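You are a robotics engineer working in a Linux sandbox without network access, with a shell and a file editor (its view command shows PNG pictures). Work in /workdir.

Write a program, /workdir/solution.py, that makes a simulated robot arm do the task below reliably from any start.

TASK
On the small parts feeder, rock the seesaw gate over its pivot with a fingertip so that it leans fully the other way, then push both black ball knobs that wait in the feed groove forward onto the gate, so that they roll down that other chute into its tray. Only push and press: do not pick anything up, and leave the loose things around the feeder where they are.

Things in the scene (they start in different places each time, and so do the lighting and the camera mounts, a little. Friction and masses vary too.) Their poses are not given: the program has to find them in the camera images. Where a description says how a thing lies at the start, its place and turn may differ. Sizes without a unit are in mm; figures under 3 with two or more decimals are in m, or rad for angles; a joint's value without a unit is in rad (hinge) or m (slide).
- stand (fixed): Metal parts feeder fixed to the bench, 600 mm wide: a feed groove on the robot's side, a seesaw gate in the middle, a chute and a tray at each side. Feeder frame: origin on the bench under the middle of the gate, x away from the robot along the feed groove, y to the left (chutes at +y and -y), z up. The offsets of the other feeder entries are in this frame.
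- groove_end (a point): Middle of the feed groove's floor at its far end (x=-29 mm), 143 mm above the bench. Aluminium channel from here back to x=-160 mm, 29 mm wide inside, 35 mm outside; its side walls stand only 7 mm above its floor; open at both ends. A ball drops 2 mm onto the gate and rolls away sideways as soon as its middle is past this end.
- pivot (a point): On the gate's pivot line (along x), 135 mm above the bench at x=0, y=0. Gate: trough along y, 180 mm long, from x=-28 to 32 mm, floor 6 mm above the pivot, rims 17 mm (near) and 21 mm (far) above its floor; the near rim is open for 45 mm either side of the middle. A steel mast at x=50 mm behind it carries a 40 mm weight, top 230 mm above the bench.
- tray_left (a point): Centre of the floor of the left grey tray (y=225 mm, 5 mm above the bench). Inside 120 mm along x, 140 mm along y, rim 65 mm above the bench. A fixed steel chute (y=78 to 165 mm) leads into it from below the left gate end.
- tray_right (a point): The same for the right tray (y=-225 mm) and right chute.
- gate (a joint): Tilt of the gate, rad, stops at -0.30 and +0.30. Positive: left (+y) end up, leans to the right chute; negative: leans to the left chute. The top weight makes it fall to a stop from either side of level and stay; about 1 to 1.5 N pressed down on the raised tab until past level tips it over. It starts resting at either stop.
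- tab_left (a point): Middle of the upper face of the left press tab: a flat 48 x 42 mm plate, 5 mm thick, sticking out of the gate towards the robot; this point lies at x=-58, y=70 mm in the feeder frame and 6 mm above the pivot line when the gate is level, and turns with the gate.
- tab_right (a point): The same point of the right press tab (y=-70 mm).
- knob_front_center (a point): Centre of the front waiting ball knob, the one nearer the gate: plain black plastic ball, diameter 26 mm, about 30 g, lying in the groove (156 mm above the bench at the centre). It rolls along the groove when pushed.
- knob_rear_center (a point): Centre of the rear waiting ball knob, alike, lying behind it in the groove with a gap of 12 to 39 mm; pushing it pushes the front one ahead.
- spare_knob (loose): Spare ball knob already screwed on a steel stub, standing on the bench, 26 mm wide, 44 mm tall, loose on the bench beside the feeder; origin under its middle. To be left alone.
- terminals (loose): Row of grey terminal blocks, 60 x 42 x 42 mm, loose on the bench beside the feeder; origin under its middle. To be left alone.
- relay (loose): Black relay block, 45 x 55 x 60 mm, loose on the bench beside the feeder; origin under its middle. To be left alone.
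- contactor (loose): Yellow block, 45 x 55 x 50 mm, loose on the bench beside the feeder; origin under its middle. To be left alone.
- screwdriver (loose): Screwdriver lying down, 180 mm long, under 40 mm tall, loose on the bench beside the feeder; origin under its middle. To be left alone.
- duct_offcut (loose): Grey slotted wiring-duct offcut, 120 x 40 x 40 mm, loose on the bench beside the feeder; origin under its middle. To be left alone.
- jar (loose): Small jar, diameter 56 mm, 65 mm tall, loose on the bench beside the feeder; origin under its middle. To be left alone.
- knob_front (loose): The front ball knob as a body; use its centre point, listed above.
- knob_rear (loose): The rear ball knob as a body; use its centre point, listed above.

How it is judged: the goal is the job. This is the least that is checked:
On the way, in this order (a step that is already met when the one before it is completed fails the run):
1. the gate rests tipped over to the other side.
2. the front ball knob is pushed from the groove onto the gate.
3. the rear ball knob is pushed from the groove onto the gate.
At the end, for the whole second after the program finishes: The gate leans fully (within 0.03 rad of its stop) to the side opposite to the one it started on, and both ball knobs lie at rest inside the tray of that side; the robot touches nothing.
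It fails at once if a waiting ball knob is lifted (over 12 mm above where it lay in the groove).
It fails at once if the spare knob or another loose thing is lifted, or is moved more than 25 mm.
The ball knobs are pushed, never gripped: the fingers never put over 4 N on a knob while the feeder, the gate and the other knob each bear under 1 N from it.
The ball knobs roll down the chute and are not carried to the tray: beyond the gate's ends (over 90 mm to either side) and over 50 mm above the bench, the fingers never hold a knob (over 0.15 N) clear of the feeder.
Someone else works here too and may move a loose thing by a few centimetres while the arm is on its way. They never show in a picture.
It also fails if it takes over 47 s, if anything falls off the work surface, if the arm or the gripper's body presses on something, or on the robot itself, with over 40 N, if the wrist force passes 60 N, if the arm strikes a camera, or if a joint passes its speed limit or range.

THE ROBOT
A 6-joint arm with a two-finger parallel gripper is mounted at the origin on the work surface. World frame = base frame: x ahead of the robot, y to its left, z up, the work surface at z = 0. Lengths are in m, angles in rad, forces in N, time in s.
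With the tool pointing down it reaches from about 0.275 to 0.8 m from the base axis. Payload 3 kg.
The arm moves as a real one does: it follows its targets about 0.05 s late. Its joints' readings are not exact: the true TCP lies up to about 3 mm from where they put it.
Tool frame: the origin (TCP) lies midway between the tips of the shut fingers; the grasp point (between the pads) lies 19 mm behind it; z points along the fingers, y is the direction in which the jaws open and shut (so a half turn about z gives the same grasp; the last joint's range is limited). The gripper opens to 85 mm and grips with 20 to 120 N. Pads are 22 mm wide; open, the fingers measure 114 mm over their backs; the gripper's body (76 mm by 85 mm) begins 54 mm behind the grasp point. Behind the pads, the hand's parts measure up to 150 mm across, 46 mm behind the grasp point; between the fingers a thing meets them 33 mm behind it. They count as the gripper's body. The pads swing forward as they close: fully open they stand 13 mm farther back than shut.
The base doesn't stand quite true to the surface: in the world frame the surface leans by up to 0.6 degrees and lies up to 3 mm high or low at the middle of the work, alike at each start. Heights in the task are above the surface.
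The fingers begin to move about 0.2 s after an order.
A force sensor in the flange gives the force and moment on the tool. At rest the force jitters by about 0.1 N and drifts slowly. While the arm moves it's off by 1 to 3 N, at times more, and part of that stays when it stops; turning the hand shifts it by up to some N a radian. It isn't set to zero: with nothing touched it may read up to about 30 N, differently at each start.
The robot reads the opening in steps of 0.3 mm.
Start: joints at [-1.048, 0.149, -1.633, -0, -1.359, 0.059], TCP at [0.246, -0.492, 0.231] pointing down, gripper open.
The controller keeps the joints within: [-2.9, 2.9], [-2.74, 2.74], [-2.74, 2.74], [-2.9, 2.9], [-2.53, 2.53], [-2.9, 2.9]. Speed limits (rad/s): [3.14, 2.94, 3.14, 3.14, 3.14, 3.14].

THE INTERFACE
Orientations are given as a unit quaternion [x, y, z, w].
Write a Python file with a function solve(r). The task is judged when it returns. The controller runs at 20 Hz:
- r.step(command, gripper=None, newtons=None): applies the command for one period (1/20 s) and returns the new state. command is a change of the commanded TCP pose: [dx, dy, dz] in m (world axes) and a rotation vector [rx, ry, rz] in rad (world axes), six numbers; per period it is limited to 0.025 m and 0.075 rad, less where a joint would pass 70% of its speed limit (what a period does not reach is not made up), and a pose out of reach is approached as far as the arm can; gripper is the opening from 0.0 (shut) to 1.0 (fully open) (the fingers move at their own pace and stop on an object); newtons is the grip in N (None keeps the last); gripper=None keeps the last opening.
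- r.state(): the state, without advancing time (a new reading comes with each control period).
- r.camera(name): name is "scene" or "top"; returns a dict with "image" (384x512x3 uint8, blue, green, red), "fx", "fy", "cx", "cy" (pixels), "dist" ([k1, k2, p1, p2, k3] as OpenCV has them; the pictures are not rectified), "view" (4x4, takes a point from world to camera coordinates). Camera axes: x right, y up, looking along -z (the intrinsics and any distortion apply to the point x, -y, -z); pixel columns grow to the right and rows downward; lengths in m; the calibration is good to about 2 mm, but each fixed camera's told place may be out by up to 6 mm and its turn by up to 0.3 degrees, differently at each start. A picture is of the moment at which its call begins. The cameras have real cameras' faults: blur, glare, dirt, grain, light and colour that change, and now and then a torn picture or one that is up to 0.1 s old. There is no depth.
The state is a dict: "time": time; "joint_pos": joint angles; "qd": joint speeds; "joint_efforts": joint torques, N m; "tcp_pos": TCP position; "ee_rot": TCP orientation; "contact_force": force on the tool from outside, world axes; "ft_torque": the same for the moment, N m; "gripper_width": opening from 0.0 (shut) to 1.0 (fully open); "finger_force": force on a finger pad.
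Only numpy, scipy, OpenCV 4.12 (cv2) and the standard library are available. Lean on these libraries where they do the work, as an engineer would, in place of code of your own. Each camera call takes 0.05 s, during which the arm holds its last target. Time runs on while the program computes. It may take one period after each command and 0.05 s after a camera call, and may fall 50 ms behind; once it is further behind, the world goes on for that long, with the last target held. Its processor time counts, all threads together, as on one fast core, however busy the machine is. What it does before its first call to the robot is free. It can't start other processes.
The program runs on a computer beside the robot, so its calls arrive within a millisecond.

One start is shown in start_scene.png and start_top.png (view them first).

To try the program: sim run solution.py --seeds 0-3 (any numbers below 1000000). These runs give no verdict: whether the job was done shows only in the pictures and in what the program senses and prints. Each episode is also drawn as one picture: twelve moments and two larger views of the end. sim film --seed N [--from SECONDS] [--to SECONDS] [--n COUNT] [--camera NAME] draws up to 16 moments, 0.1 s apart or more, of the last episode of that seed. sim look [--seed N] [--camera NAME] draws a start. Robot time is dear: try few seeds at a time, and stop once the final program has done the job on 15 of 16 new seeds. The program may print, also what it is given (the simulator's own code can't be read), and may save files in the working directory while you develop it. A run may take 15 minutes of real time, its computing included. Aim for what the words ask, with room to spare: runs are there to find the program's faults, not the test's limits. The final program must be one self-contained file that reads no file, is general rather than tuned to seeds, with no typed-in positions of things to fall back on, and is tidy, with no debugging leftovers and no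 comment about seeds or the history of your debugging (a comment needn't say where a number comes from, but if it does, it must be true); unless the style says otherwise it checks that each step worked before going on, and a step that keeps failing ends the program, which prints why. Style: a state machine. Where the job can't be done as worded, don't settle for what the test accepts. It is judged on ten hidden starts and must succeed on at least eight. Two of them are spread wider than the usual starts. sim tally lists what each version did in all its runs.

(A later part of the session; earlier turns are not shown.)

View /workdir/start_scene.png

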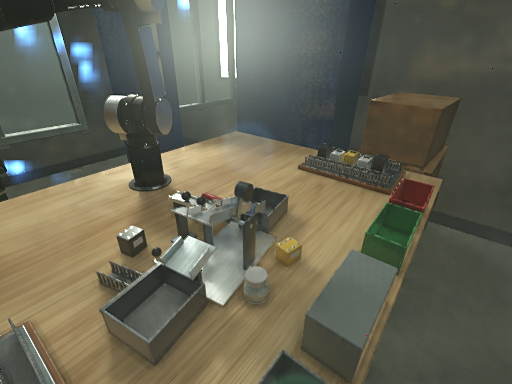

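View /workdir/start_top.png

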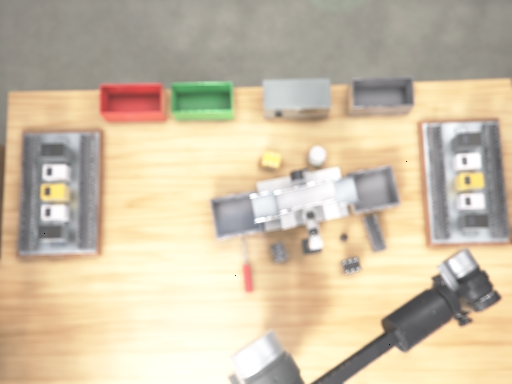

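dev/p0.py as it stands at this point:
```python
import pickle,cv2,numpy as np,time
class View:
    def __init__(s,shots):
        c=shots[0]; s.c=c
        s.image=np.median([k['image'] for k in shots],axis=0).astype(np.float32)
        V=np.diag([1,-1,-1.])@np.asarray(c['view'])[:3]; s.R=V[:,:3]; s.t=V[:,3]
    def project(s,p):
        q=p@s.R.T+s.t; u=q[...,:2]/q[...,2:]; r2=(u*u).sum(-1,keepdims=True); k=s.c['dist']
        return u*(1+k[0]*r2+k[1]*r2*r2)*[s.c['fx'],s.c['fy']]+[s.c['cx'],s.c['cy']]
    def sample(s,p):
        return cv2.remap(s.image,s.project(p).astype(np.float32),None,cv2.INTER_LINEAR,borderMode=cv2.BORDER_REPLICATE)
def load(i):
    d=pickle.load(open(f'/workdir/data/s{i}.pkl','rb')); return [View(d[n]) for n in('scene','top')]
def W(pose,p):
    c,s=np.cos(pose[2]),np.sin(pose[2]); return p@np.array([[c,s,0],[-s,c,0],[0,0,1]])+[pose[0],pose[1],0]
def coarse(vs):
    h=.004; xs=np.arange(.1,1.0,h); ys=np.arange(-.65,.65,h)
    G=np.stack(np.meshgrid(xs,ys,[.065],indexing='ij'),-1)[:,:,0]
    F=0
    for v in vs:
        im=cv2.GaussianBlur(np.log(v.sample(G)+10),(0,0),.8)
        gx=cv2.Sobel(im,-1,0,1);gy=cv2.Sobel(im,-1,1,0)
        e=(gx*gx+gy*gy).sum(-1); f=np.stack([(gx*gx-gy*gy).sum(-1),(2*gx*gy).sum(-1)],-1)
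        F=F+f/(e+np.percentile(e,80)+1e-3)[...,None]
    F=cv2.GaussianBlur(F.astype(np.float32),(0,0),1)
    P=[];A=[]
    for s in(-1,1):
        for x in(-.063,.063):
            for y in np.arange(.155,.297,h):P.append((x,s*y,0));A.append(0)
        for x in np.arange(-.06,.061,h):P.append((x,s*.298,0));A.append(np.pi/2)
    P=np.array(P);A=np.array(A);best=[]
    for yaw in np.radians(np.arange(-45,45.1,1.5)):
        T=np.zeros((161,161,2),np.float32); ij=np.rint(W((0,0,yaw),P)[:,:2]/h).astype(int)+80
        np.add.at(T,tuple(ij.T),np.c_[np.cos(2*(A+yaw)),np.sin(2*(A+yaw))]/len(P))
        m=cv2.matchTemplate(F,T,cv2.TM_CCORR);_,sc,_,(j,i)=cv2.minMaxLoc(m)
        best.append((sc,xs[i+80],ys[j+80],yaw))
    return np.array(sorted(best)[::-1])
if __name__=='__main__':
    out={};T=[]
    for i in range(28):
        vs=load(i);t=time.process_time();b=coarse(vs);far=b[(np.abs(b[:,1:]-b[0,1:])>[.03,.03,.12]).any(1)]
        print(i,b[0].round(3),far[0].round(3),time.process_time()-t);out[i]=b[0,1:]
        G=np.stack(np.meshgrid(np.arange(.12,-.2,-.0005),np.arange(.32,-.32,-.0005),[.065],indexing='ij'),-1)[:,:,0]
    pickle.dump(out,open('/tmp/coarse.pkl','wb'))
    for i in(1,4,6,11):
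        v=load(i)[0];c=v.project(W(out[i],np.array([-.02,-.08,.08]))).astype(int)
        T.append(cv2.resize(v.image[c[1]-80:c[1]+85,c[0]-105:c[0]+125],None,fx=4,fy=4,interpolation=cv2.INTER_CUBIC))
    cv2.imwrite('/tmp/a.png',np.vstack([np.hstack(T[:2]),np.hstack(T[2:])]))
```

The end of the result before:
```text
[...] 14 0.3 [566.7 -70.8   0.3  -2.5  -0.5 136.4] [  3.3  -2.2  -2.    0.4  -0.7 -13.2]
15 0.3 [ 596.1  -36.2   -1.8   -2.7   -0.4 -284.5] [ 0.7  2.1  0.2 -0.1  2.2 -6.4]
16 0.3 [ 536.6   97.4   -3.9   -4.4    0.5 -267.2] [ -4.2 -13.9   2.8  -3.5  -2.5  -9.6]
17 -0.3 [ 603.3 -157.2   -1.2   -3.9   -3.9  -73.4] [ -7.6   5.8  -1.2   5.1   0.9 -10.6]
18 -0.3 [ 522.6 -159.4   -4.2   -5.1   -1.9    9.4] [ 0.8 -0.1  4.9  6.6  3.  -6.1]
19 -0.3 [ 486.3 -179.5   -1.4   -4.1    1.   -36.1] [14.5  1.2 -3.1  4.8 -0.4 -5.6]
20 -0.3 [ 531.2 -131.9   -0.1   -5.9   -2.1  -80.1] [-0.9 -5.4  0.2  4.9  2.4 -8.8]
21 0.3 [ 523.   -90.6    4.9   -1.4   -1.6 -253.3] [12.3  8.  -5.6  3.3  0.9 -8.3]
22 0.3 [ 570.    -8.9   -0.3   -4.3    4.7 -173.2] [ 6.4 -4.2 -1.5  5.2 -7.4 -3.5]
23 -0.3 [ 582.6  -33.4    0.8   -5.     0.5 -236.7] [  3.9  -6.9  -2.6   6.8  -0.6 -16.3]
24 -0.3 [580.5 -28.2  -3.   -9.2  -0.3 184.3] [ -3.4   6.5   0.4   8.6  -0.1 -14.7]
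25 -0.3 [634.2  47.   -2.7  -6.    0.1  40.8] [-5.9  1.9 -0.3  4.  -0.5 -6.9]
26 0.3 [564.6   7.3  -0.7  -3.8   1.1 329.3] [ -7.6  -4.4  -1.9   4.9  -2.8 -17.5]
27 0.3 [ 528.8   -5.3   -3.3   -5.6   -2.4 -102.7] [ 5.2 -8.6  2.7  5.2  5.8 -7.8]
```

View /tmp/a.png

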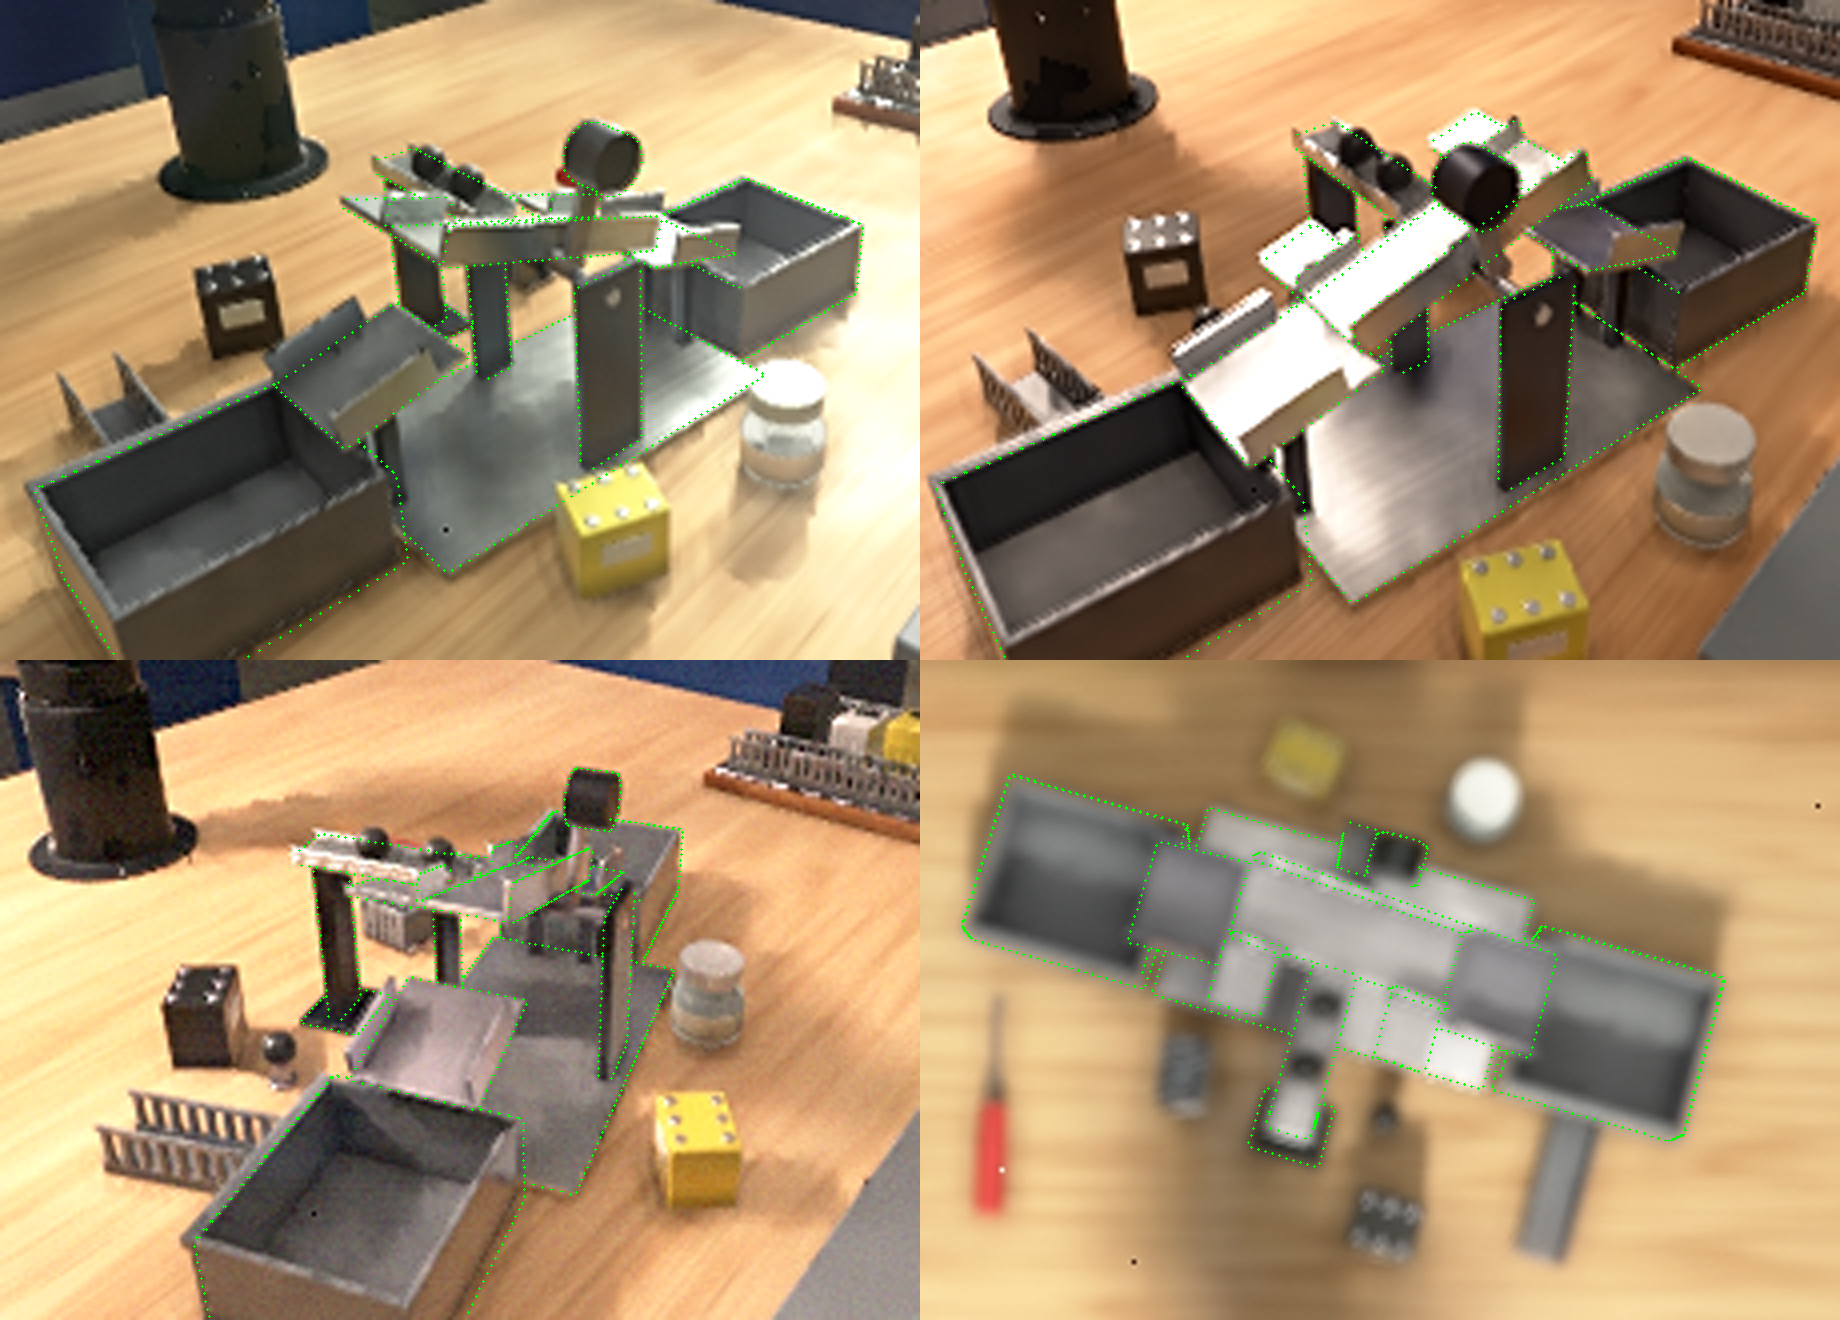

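```bash
cd /workdir; cat > solution.py <<'E'
"""Tip the feeder's seesaw gate over, then push both ball knobs onto it.

The feeder is found by fitting its outline to both cameras' pictures, and the middle of the
groove by touching its two sides. All the work is done with the tips of the shut fingers.

States: LOCATE -> FEEL_GROOVE -> PRESS_TAB -> CHECK_GATE -> PUSH_KNOBS -> CHECK_TRAY -> DONE.
A failed check repeats its step; a step that keeps failing leads to FAILED.

A "side" is +1 for the feeder's left and -1 for its right. Lengths are in m unless marked.
"""
import itertools
from collections import Counter
from enum import Enum, auto

import cv2
import numpy as np
from scipy.optimize import least_squares
from scipy.spatial.transform import Rotation

PERIOD = 0.05
DEADLINE = 45.0
MAX_FAILURES = 3
CAMERAS = ("scene", "top")

# The feeder, in its own frame.
GATE_STOP = 0.30
PIVOT = np.array([0.0, 0.0, 0.135])
TRAY_Y, TRAY_RIM_Z, TRAY_FLOOR_Z = 0.225, 0.065, 0.005
KNOB_RADIUS = 0.013

# Fingertip waypoints, in the feeder frame.
HOVER_Z = 0.215
OVER_GROOVE_Z = 0.180
FEEL_X, FEEL_Z = -0.152, 0.137
FEEL_FROM_Y, FEEL_TO_Y = 0.043, 0.005
FEEL_SPAN = (0.042, 0.060)          # groove width plus fingertip thickness
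PRESS_X, PRESS_Y = -0.060, 0.067
PRESS_FROM_Z, PRESS_TO_Z = 0.176, 0.131
PUSH_FROM_X, PUSH_TO_X, PUSH_Z = -0.175, -0.034, 0.152
RETRY_EXTRA = 0.004                 # a repeated stroke goes this much farther

# Speeds (m/s, rad/s) and forces (N).
TRAVEL_SPEED, NEAR_SPEED, TURN_SPEED = 0.30, 0.12, 0.8
PRESS_SPEED, PUSH_SPEED, FEEL_SPEED = 0.035, 0.030, 0.012
TOUCH_FORCE, BLOCKED_FORCE = 2.5, 12.0

# Least scores at which a picture is believed.
MIN_OUTLINE_SCORE = 0.2
MIN_GATE_MARGIN = 0.08
MIN_KNOB_SCORE = 4.0


# ---------------------------------------------------------------- feeder model

def about_x(angle):
    return Rotation.from_rotvec([angle, 0, 0]).as_matrix()


def to_world(pose, points):
    """A pose is a position followed by a rotation vector."""
    return Rotation.from_rotvec(pose[3:]).apply(points) + pose[:3]


def to_feeder(pose, points):
    return Rotation.from_rotvec(pose[3:]).apply(points - pose[:3], inverse=True)


class Box:
    """A block of the feeder, given by its extents in mm in a frame of its own."""

    def __init__(self, x, y, z, tilt=0.0, origin=(0, 0, 0)):
        self.limits = np.sort([x, y, z], axis=1).T / 1000
        self.axes = about_x(tilt)
        self.origin = np.asarray(origin)

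    def outline(self, eye):
        """Yield points and tangents along the edges that bound the box as seen from eye."""
        local = (eye - self.origin) @ self.axes
        facing = np.array([local < self.limits[0], local > self.limits[1]])
        for a, i, j in itertools.product(range(3), range(2), range(2)):
            b, c = (a + 1) % 3, (a + 2) % 3
            count = int(np.ptp(self.limits[:, a]) / 0.006)
            if count >= 2 and facing[i, b] != facing[j, c]:
                points = np.empty((count, 3))
                points[:, a] = np.linspace(*self.limits[:, a], 2 * count + 1)[1::2]
                points[:, b], points[:, c] = self.limits[i, b], self.limits[j, c]
                yield points @ self.axes.T + self.origin, np.tile(self.axes[:, a], (count, 1))

    def hides(self, points, eye):
        local = (points - self.origin) @ self.axes
        crossing = (self.limits[:, None] - local) / ((eye - points) @ self.axes)
        return crossing.max(0).min(1) > np.maximum(crossing.min(0).max(1), 0) + 1e-5


def stand_boxes():
    boxes = [Box((-70, 90), (-140, 140), (4.9, 5)),             # base plate
             Box((75, 84), (-23, 23), (5, 144)),                # far post
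             Box((-54, -44), (-12, 12), (5, 139)),              # near post
             Box((-160, -29), (-17.5, 17.5), (139, 150)),       # groove
             Box((-149, -139), (-18, 18), (4, 139)),            # groove leg
             Box((-168, -120), (-30, 30), (3.9, 4))]            # groove foot
    for s in (1, -1):
        boxes += [Box((-67, 67), (s * 152, s * 302), (63, 65)),  # tray lip
                  Box((-63, 63), (s * 152, s * 298), (0, 63)),   # tray
                  Box((-44, 43), (0, s * 91), (-0.1, 0), -s * 0.28, (0, s * 0.078, 0.104))]  # chute
    return boxes


def gate_boxes(low_side):
    blocks = [((-28, 32), (-90, 90), (1, 6)),                   # floor
              ((32, 35), (-90, 90), (1, 27))]                   # far rim
    for s in (1, -1):
        blocks += [((-31, -28), (s * 45, s * 90), (1, 23)),     # near rim
                   ((-82, -31), (s * 49, s * 91), (1, 6))]      # tab
    return [Box(*block, -low_side * GATE_STOP, PIVOT) for block in blocks]


STAND = stand_boxes()
GATE = {side: gate_boxes(side) for side in (1, -1)}


def weight_outline(low_side, eye):
    """Yield points and tangents around the drum-shaped weight on the gate's mast."""
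    radius, half_length, axis = 0.020, 0.014, np.array([1.0, 0, 0])
    centre = PIVOT + about_x(-low_side * GATE_STOP) @ [0.051, 0, 0.075]
    sight = eye - centre
    angles = np.linspace(0, 2 * np.pi, 36, endpoint=False)
    radial = np.c_[np.zeros_like(angles), np.cos(angles), np.sin(angles)]
    end = -np.sign(radial @ sight) * np.sign(sight[0]) * half_length
    yield centre + radius * radial + np.outer(end, axis), np.cross(axis, radial)
    across = np.cross(axis, sight) * radius / np.linalg.norm(sight[1:])
    along = np.outer(np.linspace(-0.8, 0.8, 8) * half_length, axis)
    for flank in (centre + across, centre - across):
        yield flank + along, np.tile(axis, (len(along), 1))


def feeder_outline(low_side, eye, gate_only=False):
    """Points and tangents of the feeder's outlines that can be seen from eye."""
    boxes = STAND + GATE[low_side]
    edges = [e for box in (GATE[low_side] if gate_only else boxes) for e in box.outline(eye)]
    points, tangents = map(np.vstack, zip(*edges, *weight_outline(low_side, eye)))
    seen = ~np.any([box.hides(points, eye) for box in boxes], axis=0)
    return points[seen], tangents[seen]


# ---------------------------------------------------------------- vision

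def plane_grid(xs, ys, z):
    return np.stack(np.meshgrid(xs, ys, [z], indexing="ij"), axis=-1)[:, :, 0]


def sample(image, pixels):
    return cv2.remap(image, pixels.astype(np.float32), None, cv2.INTER_CUBIC,
                     borderMode=cv2.BORDER_REPLICATE)


class View:
    """The median of several shots from one camera, which removes tears and much of the grain."""

    def __init__(self, shots):
        shot = shots[0]
        self.image = np.median([s["image"] for s in shots], axis=0).astype(np.float32)
        self.extrinsic = np.diag([1.0, -1, -1]) @ np.asarray(shot["view"])[:3]
        self.intrinsic = np.array([[shot["fx"], 0, shot["cx"]], [0, shot["fy"], shot["cy"]], [0, 0, 1]])
        self.distortion = np.asarray(shot["dist"], float)
        self.eye = np.linalg.inv(shot["view"])[:3, 3]
        # Colour counts for more than brightness, so that shadows make weak edges.
        colour = cv2.GaussianBlur(self.image - 0.6 * self.image.mean(-1, keepdims=True), (0, 0), 0.5)
        self.gradients = [cv2.Scharr(colour, -1, *order, scale=1 / 32) for order in ((1, 0), (0, 1))]
        self.texture = max(np.percentile(np.linalg.norm(np.dstack(self.gradients), axis=-1), 70), 0.1)

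    def project(self, points):
        local = points.reshape(-1, 3) @ self.extrinsic[:, :3].T + self.extrinsic[:, 3]
        pixels, _ = cv2.projectPoints(local, np.zeros(3), np.zeros(3), self.intrinsic, self.distortion)
        return pixels.reshape(*points.shape[:-1], 2)

    def edge_profiles(self, pose, points, tangents, offsets):
        """Pixels at offsets across model edges, the edges' normals, and the colour gradients
        there, across and along the edges."""
        centres = self.project(to_world(pose, points))
        along = self.project(to_world(pose, points + 0.001 * tangents)) - centres
        along /= np.linalg.norm(along, axis=1, keepdims=True)
        normals = along[:, ::-1] * [1, -1]
        pixels = centres[:, None] + offsets[:, None] * normals[:, None]
        gradient = np.stack([sample(g, pixels) for g in self.gradients], axis=-1)
        return (pixels, normals, np.einsum("pocd,pd->poc", gradient, normals),
                np.einsum("pocd,pd->poc", gradient, along))


def search_trays(views):
    """Rough feeder pose: where the pair of tray rims best matches the edges' directions."""
    cell, half = 0.004, 80
    xs, ys = np.arange(0.0, 1.15, cell), np.arange(-0.75, 0.75, cell)
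    grid = plane_grid(xs, ys, TRAY_RIM_Z)
    field = np.zeros((len(xs), len(ys), 2), np.float32)
    for view in views:
        pixels = view.project(grid)
        inside = ((pixels > 0) & (pixels < view.image.shape[1::-1])).all(-1)
        plan = cv2.GaussianBlur(np.log(sample(view.image, pixels).clip(0) + 10), (0, 0), 0.8)
        gx, gy = cv2.Sobel(plan, -1, 0, 1), cv2.Sobel(plan, -1, 1, 0)
        energy = (gx * gx + gy * gy).sum(-1)
        gain = inside / (energy + np.percentile(energy[inside], 80) + 1e-3)
        field += np.dstack([(gx * gx - gy * gy).sum(-1) * gain, (2 * gx * gy).sum(-1) * gain])
    field = cv2.GaussianBlur(field, (0, 0), 1)

    # Rows of x, y and the direction of the rim's normal.
    rim = np.array([(x, s * y, 0) for s in (1, -1) for x in (-0.063, 0.063)
                    for y in np.arange(0.155, 0.297, cell)]
                   + [(x, s * 0.298, np.pi / 2) for s in (1, -1) for x in np.arange(-0.06, 0.061, cell)])
    matches = []
    for yaw in np.radians(np.arange(-48, 49, 1.5)):
        turned = Rotation.from_rotvec([0, 0, yaw]).apply(rim * [1, 1, 0])[:, :2]
        doubled = 2 * (rim[:, 2] + yaw)
        template = np.zeros((2 * half + 1, 2 * half + 1, 2), np.float32)
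        np.add.at(template, tuple(np.rint(turned.T / cell).astype(int) + half),
                  np.c_[np.cos(doubled), np.sin(doubled)])
        _, score, _, (j, i) = cv2.minMaxLoc(cv2.matchTemplate(field, template, cv2.TM_CCORR))
        matches.append((score, xs[i + half], ys[j + half], yaw))
    _, x, y, yaw = max(matches)
    return np.array([x, y, 0, 0, 0, yaw])


def fit_outline(view, pose, low_side):
    """Refine the feeder's pose as this camera sees it, by drawing the model onto nearby edges."""
    for reach in (4, 3, 2, 1.5):
        points, tangents = feeder_outline(low_side, to_feeder(pose, view.eye))
        offsets = np.arange(-reach, reach + 0.01, 0.25)
        pixels, normals, across, along = view.edge_profiles(pose, points, tangents, offsets)
        strength = np.linalg.norm(across, axis=-1) - np.linalg.norm(along, axis=-1)
        # A tray's outer edge is told from its inner one by the change from grey to wood.
        tray = (np.abs(points[:, 1]) > 0.15) & (points[:, 2] < TRAY_RIM_Z + 0.001)
        wood = np.array([-0.8, 0, 1])
        strength[tray] = np.abs(across[tray] @ wood) - np.abs(along[tray] @ wood)
        best, peak = strength.argmax(1), strength.max(1).clip(0)
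        weights = peak / (peak + 2 * view.texture) * (np.abs(offsets[best]) < reach)
        found = pixels[np.arange(len(best)), best]

        def residuals(trial):
            misfit = ((view.project(to_world(trial, points)) - found) * normals).sum(1)
            off_bench = trial[2:5] / [0.016, 0.028, 0.028]
            # The repeats keep the robust loss from discounting the bench as an outlier.
            return np.r_[weights * misfit, np.repeat(off_bench, 48)]

        pose = least_squares(residuals, pose, loss="soft_l1", f_scale=0.4, x_scale=0.01,
                             ftol=1e-3, max_nfev=12).x
    return pose


def outline_score(view, pose, low_side, gate_only=False):
    """How well the picture's edges run along the model's: about 0 by chance, at most 1."""
    outline = feeder_outline(low_side, to_feeder(pose, view.eye), gate_only)
    _, _, across, along = view.edge_profiles(pose, *outline, np.array([-0.5, 0, 0.5]))
    across, along = (across ** 2).sum(-1), (along ** 2).sum(-1)
    return np.mean((across - along) / (across + along + 4 * view.texture ** 2))


def read_gate(views, poses):
    """The side that the gate leans to, or None if the pictures do not tell."""
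    margin = sum(side * outline_score(view, poses[name], side, gate_only=True)
                 for name, view in views.items() for side in (1, -1))
    return int(np.sign(margin)) if abs(margin) > MIN_GATE_MARGIN else None


def locate_feeder(views):
    """The feeder's pose as each camera sees it, and the score of each of these fits."""
    rough = search_trays(views.values())
    poses, scores = {}, {}
    for name, view in views.items():
        fits = {side: fit_outline(view, rough, side) for side in (1, -1)}
        scores[name], side = max((outline_score(view, pose, side), side) for side, pose in fits.items())
        poses[name] = fits[side]
    return poses, scores


def count_new_knobs(before, after, poses, side):
    return 2


# ---------------------------------------------------------------- arm

class StepFailed(Exception):
    """A step did not have its effect; the message says what was found."""


class Arm:
    """Straight moves of the shut fingers, pointing down."""

    def __init__(self, robot):
        self.robot = robot
        self.rest(1)

    def step(self, shift=(0, 0, 0), turn=(0, 0, 0)):
        self.state = self.robot.step(np.r_[shift, turn], gripper=0.0, newtons=20)
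        return np.asarray(self.state["contact_force"])

    def rest(self, periods=4):
        """Hold still, take up the measured pose as the target, and return the force at rest."""
        forces = [self.step() for _ in range(periods)]
        self.position = np.array(self.state["tcp_pos"])
        self.rotation = Rotation.from_quat(self.state["ee_rot"])
        return np.mean(forces[-2:], axis=0)

    def move(self, goal, speed, yaw=None):
        """Move through free space with a smooth start and stop, at the given mean speed."""
        rotation = self.rotation if yaw is None else Rotation.from_euler("xz", [np.pi, yaw])
        shift, turn = goal - self.position, (rotation * self.rotation.inv()).as_rotvec()
        duration = max(np.linalg.norm(shift) / speed, np.linalg.norm(turn) / TURN_SPEED) + 0.1
        phases = np.linspace(0, np.pi, int(np.ceil(duration / PERIOD)) + 1)
        for share in -np.diff(np.cos(phases)) / 2:
            self.step(share * shift, share * turn)
        self.position, self.rotation = np.array(goal), rotation

    def rise(self, height):
        if self.position[2] < height - 0.002:
            self.move(np.r_[self.position[:2], height], NEAR_SPEED)

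    def stroke(self, goal, speed, force_limit):
        """Creep to goal. Return None, or the place at which the opposing force passed the limit."""
        bias = self.rest()
        distance = np.linalg.norm(goal - self.position)
        direction = (goal - self.position) / distance
        count = int(np.ceil(distance / (speed * PERIOD)))
        for _ in range(count):
            force = self.step(direction * distance / count)
            self.position += direction * distance / count
            if (bias - force) @ direction > force_limit:
                return np.array(self.state["tcp_pos"])
        return None


# ---------------------------------------------------------------- state machine

class State(Enum):
    LOCATE = auto()
    FEEL_GROOVE = auto()
    PRESS_TAB = auto()
    CHECK_GATE = auto()
    PUSH_KNOBS = auto()
    CHECK_TRAY = auto()
    DONE = auto()
    FAILED = auto()


class Job:
    def __init__(self, robot):
        self.robot = robot
        self.arm = Arm(robot)
        self.failures = Counter()
        self.start_views = None     # per camera
        self.seen_poses = None      # the feeder's pose as each camera sees it
        self.pose = None            # the feeder's pose as the arm should take it
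        self.side = None            # where the knobs are to go

    def run(self):
        # State: action, seconds that it needs, next state on success, next state on failure.
        table = {
            State.LOCATE: (self.locate, 4, State.FEEL_GROOVE, State.LOCATE),
            State.FEEL_GROOVE: (self.feel_groove, 11, State.PRESS_TAB, State.FEEL_GROOVE),
            State.PRESS_TAB: (self.press_tab, 6, State.CHECK_GATE, State.PRESS_TAB),
            State.CHECK_GATE: (self.check_gate, 4, State.PUSH_KNOBS, State.PRESS_TAB),
            State.PUSH_KNOBS: (self.push_knobs, 9, State.CHECK_TRAY, State.PUSH_KNOBS),
            State.CHECK_TRAY: (self.check_tray, 5, State.DONE, State.PUSH_KNOBS),
        }
        state = State.LOCATE
        while state in table:
            state = self.attempt(state, *table[state])
        self.arm.rise(HOVER_Z)
        if state is State.DONE:
            print("Done: the gate leans the other way and both knobs lie in its tray.")

    def attempt(self, state, action, seconds, on_success, on_failure):
        if self.robot.state()["time"] + seconds > DEADLINE:
            print(f"Stopped: no time is left for {state.name}.")
            return State.FAILED
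        try:
            action()
            return on_success
        except StepFailed as failure:
            print(f"{state.name} failed: {failure}.")
        self.failures[on_failure] += 1
        if self.failures[on_failure] < MAX_FAILURES:
            return on_failure
        print(f"Stopped: {on_failure.name} did not work in {MAX_FAILURES} tries.")
        return State.FAILED

    def at(self, x, y, z):
        return to_world(self.pose, [x, y, z])

    def look(self, names=CAMERAS, shots=5):
        return {name: View([self.robot.camera(name) for _ in range(shots)]) for name in names}

    def hover(self, x, y):
        self.arm.rise(HOVER_Z)
        self.arm.move(self.at(x, y, HOVER_Z), TRAVEL_SPEED, yaw=self.pose[5])

    def clear_view(self):
        """Swing the arm out of the cameras' way, away from the tray that is being filled."""
        bearing = np.arctan2(self.pose[1], self.pose[0]) - 0.8 * self.side
        self.arm.rise(HOVER_Z)
        self.arm.move(np.array([0.38 * np.cos(bearing), 0.38 * np.sin(bearing), 0.28]), TRAVEL_SPEED)
        self.arm.rest(2)

    def locate(self):
        self.start_views = self.look()
        self.seen_poses, scores = locate_feeder(self.start_views)
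        trusted = {name: self.start_views[name] for name in CAMERAS if scores[name] > MIN_OUTLINE_SCORE}
        if not trusted:
            raise StepFailed("neither camera shows the feeder")
        low_side = read_gate(trusted, self.seen_poses)
        if low_side is None:
            raise StepFailed("the pictures do not show which way the gate leans")
        self.side = -low_side
        nearness = [1 / np.linalg.norm(view.eye - self.seen_poses[name][:3]) for name, view in trusted.items()]
        self.pose = np.average([self.seen_poses[name] for name in trusted], axis=0, weights=nearness)
        self.pose[2:5] = 0          # it stands on the bench

    def touch_groove(self, side):
        """Touch one side of the groove from outside; return the fingertips' y there."""
        start_y = side * (FEEL_FROM_Y + 2 * RETRY_EXTRA * self.failures[State.FEEL_GROOVE])
        above, beside = self.at(FEEL_X, start_y, OVER_GROOVE_Z), self.at(FEEL_X, start_y, FEEL_Z)
        self.arm.move(above, NEAR_SPEED)
        contact = None
        if self.arm.stroke(beside, 1.5 * PRESS_SPEED, BLOCKED_FORCE) is None:
            contact = self.arm.stroke(self.at(FEEL_X, side * FEEL_TO_Y, FEEL_Z), FEEL_SPEED, TOUCH_FORCE)
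            self.arm.move(beside, NEAR_SPEED)
        self.arm.move(above, NEAR_SPEED)
        if contact is None:
            raise StepFailed("the groove's side is not where the cameras put it")
        return to_feeder(self.pose, contact)[1]

    def feel_groove(self):
        self.hover(FEEL_X, -self.side * FEEL_FROM_Y)
        self.arm.rest()
        touched = {side: self.touch_groove(side) for side in (-self.side, self.side)}
        span = touched[1] - touched[-1]
        if not FEEL_SPAN[0] < span < FEEL_SPAN[1]:
            raise StepFailed(f"touches {span * 1000:.0f} mm apart do not fit the groove")
        self.pose[:3] = self.at(0, (touched[1] + touched[-1]) / 2, 0)

    def press_tab(self):
        y = self.side * PRESS_Y
        depth = PRESS_TO_Z - RETRY_EXTRA * self.failures[State.PRESS_TAB]
        self.hover(PRESS_X, y)
        self.arm.move(self.at(PRESS_X, y, PRESS_FROM_Z), NEAR_SPEED)
        self.arm.stroke(self.at(PRESS_X, y, depth), PRESS_SPEED, BLOCKED_FORCE)
        self.arm.rest()
        self.arm.rise(HOVER_Z)

    def check_gate(self):
        self.hover(PUSH_FROM_X, 0)
        if read_gate(self.look(["scene"]), self.seen_poses) == self.side:
            return
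        self.clear_view()
        if read_gate(self.look(), self.seen_poses) != self.side:
            raise StepFailed("the gate is not seen to lean the other way")

    def push_knobs(self):
        """Sweep the whole groove slowly: the rear knob drives the front one ahead of it."""
        end = PUSH_TO_X + RETRY_EXTRA * self.failures[State.PUSH_KNOBS]
        self.hover(PUSH_FROM_X, 0)
        self.arm.move(self.at(PUSH_FROM_X, 0, PUSH_Z), NEAR_SPEED)
        blocked = self.arm.stroke(self.at(end, 0, PUSH_Z), PUSH_SPEED, BLOCKED_FORCE)
        if blocked is not None:
            x = to_feeder(self.pose, blocked)[0]
            self.arm.move(self.at(x - 0.008, 0, PUSH_Z), NEAR_SPEED)
            raise StepFailed(f"the push was blocked at x = {x * 1000:.0f} mm")
        self.arm.rest()

    def check_tray(self):
        self.clear_view()
        for _ in range(2):
            count = count_new_knobs(self.start_views, self.look(), self.seen_poses, self.side)
            if count == 2:
                return
        raise StepFailed(f"{count} of the 2 knobs can be seen in the tray")


def solve(r):
    cv2.setNumThreads(1)
    Job(r).run()
E
cat > dev/log_tail.py <<'E'

import pickle, hashlib
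_solve=solve
class _P:
    def __init__(s,r): s.r=r; s.shots=[]; s.log=[]; s.marks=[]
    def state(s): return s.r.state()
    def step(s,*a,**k):
        st=s.r.step(*a,**k); s.log.append(st); return st
    def camera(s,n):
        c=s.r.camera(n); s.shots.append((n,s.r.state()['time'],c)); return c
def solve(r):
    p=_P(r); at=Job.attempt; tg=Job.touch_groove; J=[]
    def a2(self,state,*a):
        J[:]=[self]; p.marks.append((state.name,round(r.state()['time'],1))); return at(self,state,*a)
    def t2(self,side):
        y=tg(self,side); p.marks.append(('touch',round(float(y)*1e3,1))); return y
    Job.attempt=a2; Job.touch_groove=t2
    try: _solve(p)
    finally: Job.attempt=at; Job.touch_groove=tg
    h=hashlib.md5(np.asarray(p.shots[5][2]['view']).tobytes()).hexdigest()[:6]; j=J[0]
    print('ID',h,'side',j.side,j.pose.round(3),p.marks)
    pickle.dump(dict(shots=p.shots,log=p.log,marks=p.marks,pose=j.pose,seen=j.seen_poses,side=j.side),open(f'data/run_{h}.pkl','wb'))
E
cat > dev/run.sh <<'E'
cd /workdir; cat solution.py dev/log_tail.py > logged.py; sim run logged.py --seeds $1 | tee /tmp/o.txt
awk '/^seed/{s=$2;sub(":","",s)} /^ +ID/{print "mv data/run_"$2".pkl data/r"s".pkl"}' /tmp/o.txt | sh
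E
cat > dev/t1.py <<'E'
import sys,pickle,time;sys.path.insert(0,'/workdir')
from solution import *
cv2.setNumThreads(1);np.set_printoptions(precision=2,suppress=True,linewidth=200);Dd=[]
for i in range(28):
    d=pickle.load(open(f'/workdir/data/s{i}.pkl','rb'));t=time.process_time()
    V={n:View(d[n]) for n in CAMERAS};P,S=locate_feeder(V);t=time.process_time()-t
    Dd.append(np.r_[(P['top']-P['scene'])[[0,1,5]],P['scene'][2:5]]*1e3)
    print(i,round(t,1),np.array(list(S.values())),read_gate(V,P),np.array([outline_score(V[n],P[n],s,True) for n in V for s in(1,-1)]),Dd[-1].round(0))
print(np.mean(Dd,0),np.std(Dd,0))
E
python3 dev/t1.py
```

```text
0 1.0 [0.42 0.32] 1 [0.46 0.05 0.18 0.14] [ 2.  6.  1. 10. -1.  6.]
1 0.9 [0.56 0.44] 1 [0.52 0.03 0.36 0.33] [-7. 11. -8. -1. -4.  7.]
2 0.9 [0.43 0.29] 1 [0.38 0.07 0.19 0.19] [ 8. -1. -5.  3. -1. -3.]
3 0.9 [0.48 0.36] 1 [ 0.47 -0.01  0.15  0.16] [ -4.  -3.  -1.   2. -11.   0.]
4 0.8 [0.53 0.43] -1 [-0.04  0.48  0.21  0.33] [-2. -1. -9.  5. -4.  6.]
5 0.8 [0.43 0.37] 1 [0.42 0.08 0.3  0.27] [ -6.   6. -14.   3.  -6.   3.]
6 0.8 [0.41 0.32] 1 [0.42 0.01 0.19 0.17] [-8. -2.  3.  6. -7.  1.]
7 0.9 [0.52 0.41] 1 [0.56 0.07 0.24 0.15] [-0.  1.  3.  5. -9. 11.]
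8 0.9 [0.43 0.41] -1 [-0.06  0.44  0.26  0.37] [-13.   5.  11.   1. -13.  -2.]
9 0.9 [0.5  0.19] -1 [-0.03  0.45  0.08  0.1 ] [ 7.  3. -3.  4. -5.  4.]
10 0.8 [0.5  0.41] 1 [0.49 0.03 0.29 0.19] [-7.  1. -2.  6. -6.  2.]
11 0.8 [0.59 0.27] -1 [-0.05  0.58  0.06  0.15] [ -4.   1. -11.  -1.  -4.   5.]
12 0.9 [0.5  0.38] 1 [0.5  0.06 0.2  0.25] [-2.  4. -6. -3. -8.  7.]
13 0.9 [0.54 0.29] 1 [0.54 0.07 0.19 0.13] [ 6.  4. -2.  2. -8.  4.]
14 0.9 [0.33 0.33] -1 [-0.02  0.33  0.26  0.25] [-3.  0. -9.  4. -3.  2.]
15 0.9 [0.53 0.38] -1 [-0.02  0.47  0.21  0.26] [-5.  5. -2.  1. -2.  6.]
16 0.9 [0.52 0.38] -1 [-0.05  0.49  0.29  0.34] [ -8. -11. -10.  -1.  -2.   6.]
17 0.9 [0.52 0.38] 1 [0.53 0.05 0.25 0.17] [-11.   6.  -4.   1.  -4.   4.]
18 0.9 [0.55 0.31] 1 [0.55 0.03 0.13 0.11] [-5.  2. -0. -1. -7.  8.]
19 1.0 [0.54 0.36] 1 [0.51 0.02 0.16 0.16] [ 7.  5. -0.  3. -5.  8.]
20 1.0 [0.54 0.33] 1 [0.52 0.01 0.18 0.13] [-5. -4.  3.  2. -6.  5.]
21 0.9 [0.52 0.36] -1 [-0.02  0.53  0.19  0.2 ] [ 6. 11. -0.  8. -2.  5.]
22 0.9 [0.54 0.36] -1 [-0.01  0.52  0.15  0.21] [ 2. -4. -3. -0. -4.  7.]
23 0.9 [0.52 0.36] 1 [0.54 0.03 0.19 0.13] [-2. -4. -7.  3. -6.  5.]
24 0.9 [0.47 0.39] 1 [ 0.52 -0.    0.2   0.12] [ -9.  10.   1.   0. -13.   5.]
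25 0.9 [0.47 0.37] 1 [ 0.42 -0.01  0.3   0.26] [-11.   7.   5.   2.  -9.   4.]
26 0.9 [0.44 0.36] -1 [-0.02  0.44  0.31  0.29] [-11.  -2.   7.   1.  -5.  -4.]
27 0.9 [0.51 0.35] -1 [0.   0.51 0.23 0.23] [-1. -7. -6. -1. -6.  2.]
[-3.05  1.76 -2.45  2.33 -5.69  4.15] [5.91 5.32 5.59 2.97 3.21 3.29]
```

```bash
cd /workdir; sed -i 's/MIN_GATE_MARGIN = 0.08/MIN_GATE_MARGIN = 0.12/' solution.py; sim tally; sh dev/run.sh 3-4; ls pics
```

```text
version 1, capture.py: 28 runs, on seeds 0-27; peak wrist force 0 N, highest fall 0 mm
The program as it stands hasn't run.
seed 3: ran (34.66 s, 0.91 s of it while the program computed)
  peaks (forces smoothed over 0.04 s; joint_speed as a share of its limit): {'wrist_N': 17.11, 'joint_speed': 0.41}
  printed:
    FEEL_GROOVE failed: touches 62 mm apart do not fit the groove.
    FEEL_GROOVE failed: touches 62 mm apart do not fit the groove.
    FEEL_GROOVE failed: touches 62 mm apart do not fit the groove.
    Stopped: FEEL_GROOVE did not work in 3 tries.
    ID a14ee7 side -1 [0.534 0.13  0.    0.    0.    0.223] [('LOCATE', 0.1), ('FEEL_GROOVE', 1.5), ('touch', 36.5), ('touch', -25.1), ('FEEL_GROOVE', 11.4), ('touch', 36.7), ('touch', -25.0), ('FEEL_GROOVE', 21.4), ('touch', 36.6), ('touch', -25.0)]
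seed 4: ran (33.69 s, 0.84 s of it while the program computed)
  peaks (forces smoothed over 0.04 s; joint_speed as a share of its limit): {'wrist_N': 14.17, 'joint_speed': 0.32}
  printed:
    FEEL_GROOVE failed: touches 62 mm apart do not fit the groove.
    FEEL_GROOVE failed: touches 62 mm apart do not fit the groove.
    FEEL_GROOVE failed: touches 62 mm apart do not fit the groove.
    Stopped: FEEL_GROOVE did not work in 3 tries.
    ID 398fad side 1 [ 0.573 -0.063  0.     0.     0.    -0.263] [('LOCATE', 0.1), ('FEEL_GROOVE', 1.4), ('touch', -28.7), ('touch', 32.9), ('FEEL_GROOVE', 10.6), ('touch', -28.7), ('touch', 32.9), ('FEEL_GROOVE', 20.4), ('touch', -28.6), ('touch', 33.0)]
seed 3 drawn, picture: /workdir/pics/film_30_3.png
seed 4 drawn, picture: /workdir/pics/film_30_4.png
2 run
film_30_3.png
film_30_4.png
look_1.png
```

```bash
cd /workdir; sim film --seed 4 --from 4 --to 10 --n 6; python3 - <<'E'
import pickle,numpy as np
from solution import *
np.set_printoptions(precision=1,suppress=True,linewidth=200)
d=pickle.load(open('data/r4.pkl','rb'))
for s in d['log']:
    if 3<s['time']<7.6: print(round(s['time'],2),to_feeder(d['pose'],s['tcp_pos'])*1e3,Rotation.from_rotvec(d['pose'][3:]).inv().apply(s['contact_force']),round(s['gripper_width'],2))
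E
```

View /workdir/pics/film_30_4.png

```text
picture: /workdir/pics/part_0_4.png
3.04 [-154.8  -44.6  215.9] [-3.3 -3.  -2. ] 0.0
3.09 [-154.   -43.3  215.8] [-3.1 -3.  -1.8] 0.0
3.14 [-153.5  -43.2  215.7] [-3.1 -3.  -1.3] 0.0
3.19 [-153.2  -43.1  215.6] [-3.  -3.1 -1.6] 0.0
3.24 [-153.   -43.1  215.6] [-2.9 -3.  -1.9] 0.0
3.29 [-152.7  -43.   215.4] [-3.  -2.9 -1.1] 0.0
3.34 [-151.9  -42.9  214.9] [-2.7 -3.2 -0.7] 0.0
3.39 [-149.7  -42.5  213.5] [-1.5 -2.5 -0.5] 0.0
3.44 [-147.7  -42.1  209.4] [-1.  -2.8 -0.2] 0.0
3.49 [-147.3  -42.   202.2] [-2.6 -2.4 -1.6] 0.0
3.54 [-148.2  -42.2  193.7] [-2.5 -2.7 -1.8] 0.0
3.59 [-149.5  -42.4  186.1] [-2.4 -2.5 -2.8] 0.0
3.64 [-150.5  -42.6  180.7] [-2.4 -1.4 -3.6] 0.0
3.69 [-151.1  -42.7  178.5] [-2.9 -2.7 -2.8] 0.0
3.74 [-151.1  -42.7  178.4] [-2.8 -2.6 -1.5] 0.0
3.79 [-151.1  -42.7  178.4] [-3.1 -2.6 -1.8] 0.0
3.84 [-151.2  -42.7  178.4] [-3.2 -2.7 -1.6] 0.0
3.89 [-151.2  -42.7  178.4] [-3.  -2.7 -1.6] 0.0
3.94 [-150.6  -42.6  178.1] [-3.2 -2.9 -1.2] 0.0
3.99 [-149.9  -42.5  176.5] [-2.5 -3.  -1.4] 0.0
4.04 [-149.8  -42.5  173.9] [-2.8 -3.1 -2.1] 0.0
4.09 [-150.3  -42.6  170.8] [-2.8 -3.2 -1.7] 0.0
4.14 [-150.7  -42.6  167.7] [-2.4 -3.1 -1.6] 0.0
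4.19 [-151.   -42.7  164.8] [-2.7 -3.9 -2. ] 0.0
4.24 [-151.1  -42.7  162. ] [-1.9 -3.5 -2. ] 0.0
4.29 [-151.2  -42.7  159.2] [-2.5 -3.5 -2.7] 0.0
4.34 [-151.3  -42.8  156.6] [-2.3 -3.2 -2. ] 0.0
4.39 [-151.4  -42.8  153.9] [-2.9 -2.8 -2. ] 0.0
4.44 [-151.4  -42.8  151.3] [-2.4 -2.8 -1.7] 0.0
4.49 [-151.5  -42.8  148.7] [-2.5 -2.8 -2.2] 0.0
4.54 [-151.6  -42.8  146.1] [-2.7 -2.3 -2.2] 0.0
4.59 [-151.6  -42.8  143.5] [-2.9 -2.2 -1.7] 0.0
4.64 [-151.7  -42.8  140.9] [-2.5 -3.  -1.8] 0.0
4.69 [-151.8  -42.9  138.4] [-2.3 -2.9 -2.6] 0.0
4.74 [-152.1  -42.9  137.5] [-2.7 -2.6 -1.7] 0.0
4.79 [-152.1  -42.9  137.4] [-2.5 -2.9 -1.2] 0.0
4.84 [-152.1  -42.9  137.4] [-2.8 -2.8 -1.3] 0.0
4.89 [-152.1  -42.9  137.4] [-2.7 -2.8 -1.3] 0.0
4.94 [-152.1  -42.9  137.4] [-2.6 -2.7 -1.1] 0.0
4.99 [-152.1  -42.9  137.4] [-2.6 -2.6 -1.3] 0.0
5.04 [-152.1  -42.9  137.4] [-2.7 -2.6 -1.6] 0.0
5.09 [-152.1  -42.9  137.4] [-3.  -2.4 -1.5] 0.0
5.14 [-152.1  -42.8  137.4] [-2.8 -2.6 -1.7] 0.0
5.19 [-152.2  -42.3  137.4] [-2.6 -2.6 -1.5] 0.0
5.24 [-152.2  -41.5  137.4] [-2.4 -2.8 -1.8] 0.0
5.29 [-152.4  -40.5  137.4] [-2.4 -3.  -0.8] 0.0
5.34 [-152.5  -39.6  137.4] [-2.7 -3.3 -1.6] 0.0
5.39 [-152.6  -38.6  137.4] [-3.2 -2.9 -1.5] 0.0
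5.44 [-152.7  -37.8  137.4] [-3.  -2.5 -1.6] 0.0
5.49 [-152.8  -36.9  137.4] [-2.3 -2.6 -1.5] 0.0
5.54 [-152.9  -36.2  137.4] [-2.6 -3.1 -2. ] 0.0
5.59 [-152.9  -35.4  137.5] [-2.6 -2.6 -1.9] 0.0
5.64 [-152.6  -34.7  137.7] [-2.7 -2.5 -2. ] 0.0
5.69 [-152.2  -33.9  137.9] [-2.5 -2.9 -2. ] 0.0
5.74 [-152.   -33.3  138. ] [-2.4 -3.  -1.7] 0.0
5.79 [-151.8  -32.6  138.1] [-3.1 -2.8 -2. ] 0.0
5.84 [-151.8  -32.   138.1] [-2.8 -2.9 -2. ] 0.0
5.89 [-151.7  -31.4  138.2] [-2.9 -3.2 -2.1] 0.0
5.94 [-151.7  -30.8  138.2] [-3.2 -3.1 -1.8] 0.0
5.99 [-151.6  -30.2  138.2] [-2.9 -3.2 -1.9] 0.0
6.04 [-151.6  -29.6  138.3] [-2.6 -2.7 -2.3] 0.0
6.09 [-151.6  -29.   138.3] [-2.5 -2.8 -2.3] 0.0
6.14 [-151.6  -28.7  138.3] [-2.9 -9.8 -2.6] -0.0
6.19 [-151.5  -28.8  138.3] [-4.4 -6.7 -1.1] -0.0
6.24 [-151.5  -28.8  138.3] [-4.4 -4.1 -1.3] -0.0
6.29 [-151.2  -30.6  138.3] [-2.9 -2.3 -1.7] -0.0
6.34 [-150.7  -34.5  138.3] [-2.8 -3.3 -1.9] 0.0
6.39 [-150.2  -38.7  138.3] [-2.5 -4.  -1.7] 0.0
6.44 [-149.9  -41.3  138.3] [-3.  -3.4 -2. ] 0.0
6.49 [-150.2  -42.3  138.4] [-2.3 -2.6 -2.5] 0.0
6.54 [-152.   -42.9  139.6] [-2.  -2.6 -2.3] 0.0
6.59 [-154.1  -43.5  142.8] [-3.4 -3.1 -3. ] 0.0
6.64 [-154.7  -43.7  148.9] [-2.9 -3.6 -2.9] 0.0
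6.69 [-154.   -43.7  156.8] [-2.2 -3.2 -2.7] 0.0
6.74 [-152.8  -43.7  165.1] [-3.  -2.5 -1.5] 0.0
6.79 [-151.9  -43.6  172.5] [-3.1 -3.  -2.1] 0.0
6.84 [-151.3  -43.6  178.2] [-2.  -2.5 -1.1] 0.0
6.89 [-151.   -43.6  181.7] [-2.1 -2.9 -1.1] 0.0
6.94 [-150.9  -43.6  182.8] [-2.4 -3.  -1.1] 0.0
6.99 [-150.9  -43.6  182.8] [-2.  -3.3 -1.8] 0.0
7.04 [-150.9  -43.2  182.8] [-2.6 -4.  -1.8] 0.0
7.09 [-151.2  -40.7  182.8] [-2.4 -4.4 -1.9] 0.0
7.14 [-151.5  -36.2  183. ] [-2.1 -3.8 -1.9] 0.0
7.19 [-151.6  -30.   183.3] [-2.3 -3.9 -2. ] 0.0
7.24 [-151.5  -22.6  183.4] [-3.  -3.4 -1.4] 0.0
7.29 [-151.6  -14.8  183.4] [-1.3 -2.8 -1.4] 0.0
7.34 [-151.7   -6.8  183.3] [-2.6 -2.4 -1.8] 0.0
7.39 [-151.9    1.3  183.2] [-2.7 -3.2 -1.8] 0.0
7.44 [-152.     9.2  183.2] [-3.3 -3.3 -2.1] 0.0
7.49 [-152.2   16.6  183.2] [-3.3 -2.9 -1.8] 0.0
7.54 [-152.3   23.5  183.2] [-2.3 -2.8 -1.7] 0.0
7.59 [-152.5   29.6  183.1] [-3.4 -3.1 -1.7] 0.0
```

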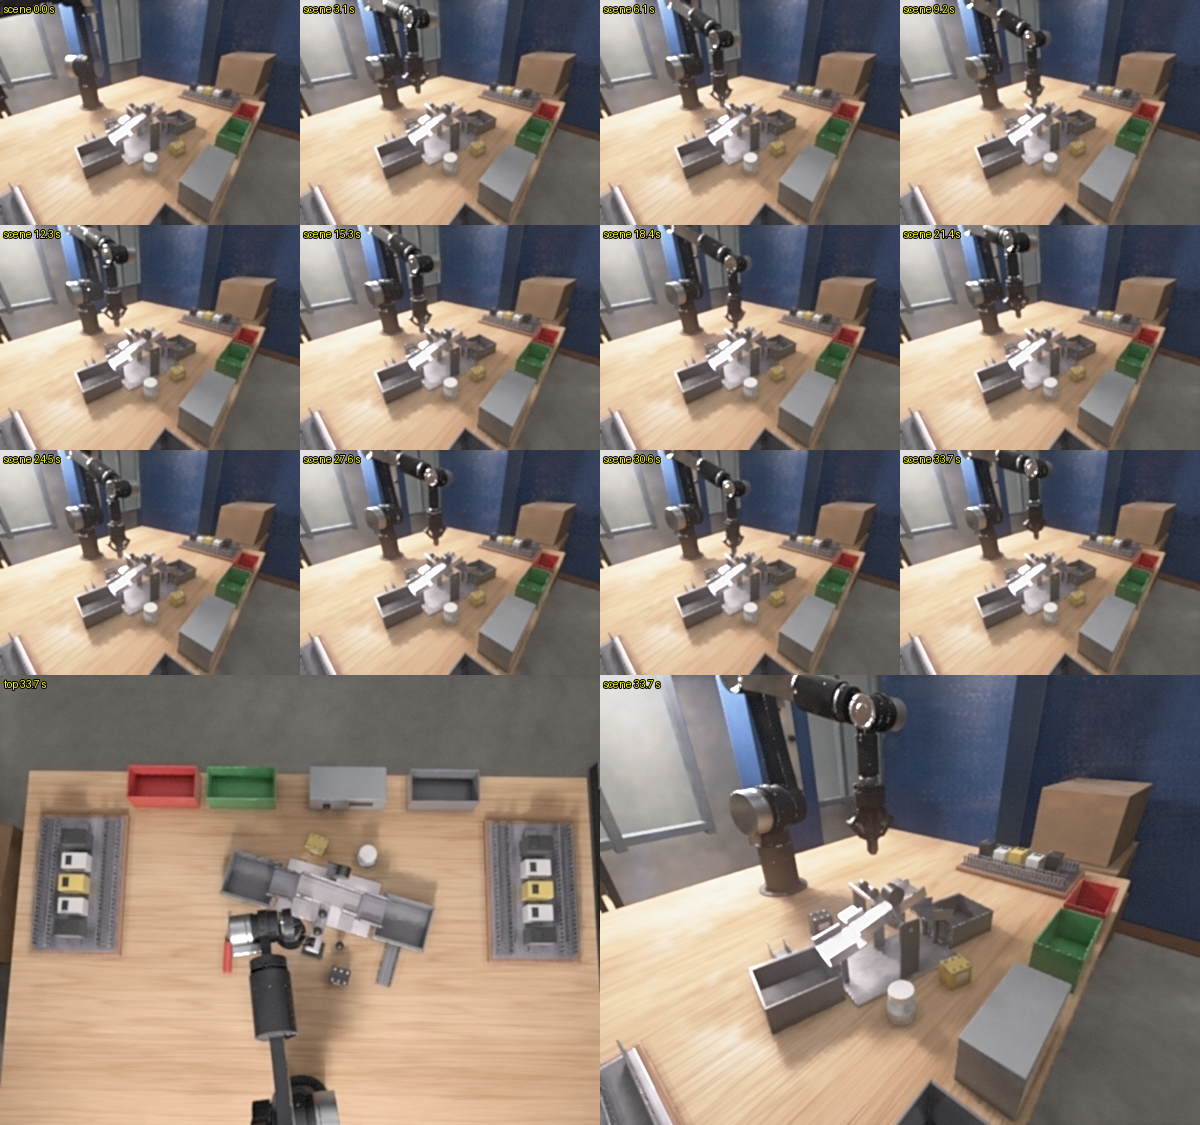

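```bash
cd /workdir; python3 - <<'E'
s=open('solution.py').read()
s=s.replace("""and the middle of the
groove by touching its two sides.""","""and the height of the
groove by touching one of its walls.""")
a=s.index("OVER_GROOVE_Z = ");b=s.index("PRESS_X, PRESS_Y")
s=s[:a]+"FEEL_X, FEEL_Y = -0.156, 0.015       # over a wall, behind the knobs\nFEEL_FROM_Z, FEEL_TO_Z = 0.164, 0.140\n"+s[b:]
s=s.replace("KNOB_RADIUS = 0.013\n","WALL_TOP_Z, WALL_TOP_TOLERANCE = 0.150, 0.009\nKNOB_RADIUS = 0.013\n")
s=s.replace("-0.175, -0.034, 0.152","-0.170, -0.034, 0.155").replace("0.035, 0.030, 0.012","0.035, 0.030, 0.008").replace("2.5, 12.0","3.0, 12.0")
s=s.replace("-0.060, 0.067","-0.060, 0.070").replace("0.176, 0.131","0.178, 0.131")
a=s.index("    def touch_groove");b=s.index("    def press_tab")
s=s[:a]+'''    def feel_groove(self):
        """Correct the feeder's height by touching the top of a wall; a retry takes the other wall."""
        y = FEEL_Y * (-1) ** self.failures[State.FEEL_GROOVE]
        self.hover(FEEL_X, y)
        self.arm.move(self.at(FEEL_X, y, FEEL_FROM_Z), NEAR_SPEED)
        contact = self.arm.stroke(self.at(FEEL_X, y, FEEL_TO_Z), FEEL_SPEED, TOUCH_FORCE)
        if contact is None or abs(contact[2] - WALL_TOP_Z) > WALL_TOP_TOLERANCE:
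            raise StepFailed("the groove's wall is not where the cameras put it")
        self.pose[2] = contact[2] - WALL_TOP_Z

'''+s[b:]
s=s.replace("self.feel_groove, 11","self.feel_groove, 7")
s=s.replace("self.position[2] < height - 0.002","self.position[2] < height - 0.010")
open('solution.py','w').write(s)
s=open('dev/log_tail.py').read()
s=s.replace(" tg=Job.touch_groove;","").replace("; Job.touch_groove=t2","").replace("; Job.touch_groove=tg","").replace("round(3)","round(4)")
open('dev/log_tail.py','w').write(s)
E
sh dev/run.sh 3-4
```

```text
seed 3: ran (20.62 s, 0.88 s of it while the program computed)
  peaks (forces smoothed over 0.04 s; joint_speed as a share of its limit): {'wrist_N': 10.49, 'joint_speed': 0.39}
  printed:
    Done: the gate leans the other way and both knobs lie in its tray.
    ID a14ee7 side -1 [0.5344 0.1304 0.002  0.     0.     0.2229] [('LOCATE', 0.1), ('FEEL_GROOVE', 1.4), ('PRESS_TAB', 6.0), ('CHECK_GATE', 10.2), ('PUSH_KNOBS', 11.0), ('CHECK_TRAY', 16.7)]
seed 4: ran (20.19 s, 0.84 s of it while the program computed)
  peaks (forces smoothed over 0.04 s; joint_speed as a share of its limit): {'wrist_N': 8.91, 'joint_speed': 0.34}
  printed:
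    Done: the gate leans the other way and both knobs lie in its tray.
    ID 398fad side 1 [ 0.5733 -0.0633  0.0022  0.      0.     -0.2627] [('LOCATE', 0.1), ('FEEL_GROOVE', 1.4), ('PRESS_TAB', 5.6), ('CHECK_GATE', 9.7), ('PUSH_KNOBS', 10.5), ('CHECK_TRAY', 16.2)]
seed 3 drawn, picture: /workdir/pics/film_32_3.png
seed 4 drawn, picture: /workdir/pics/film_32_4.png
2 run
```

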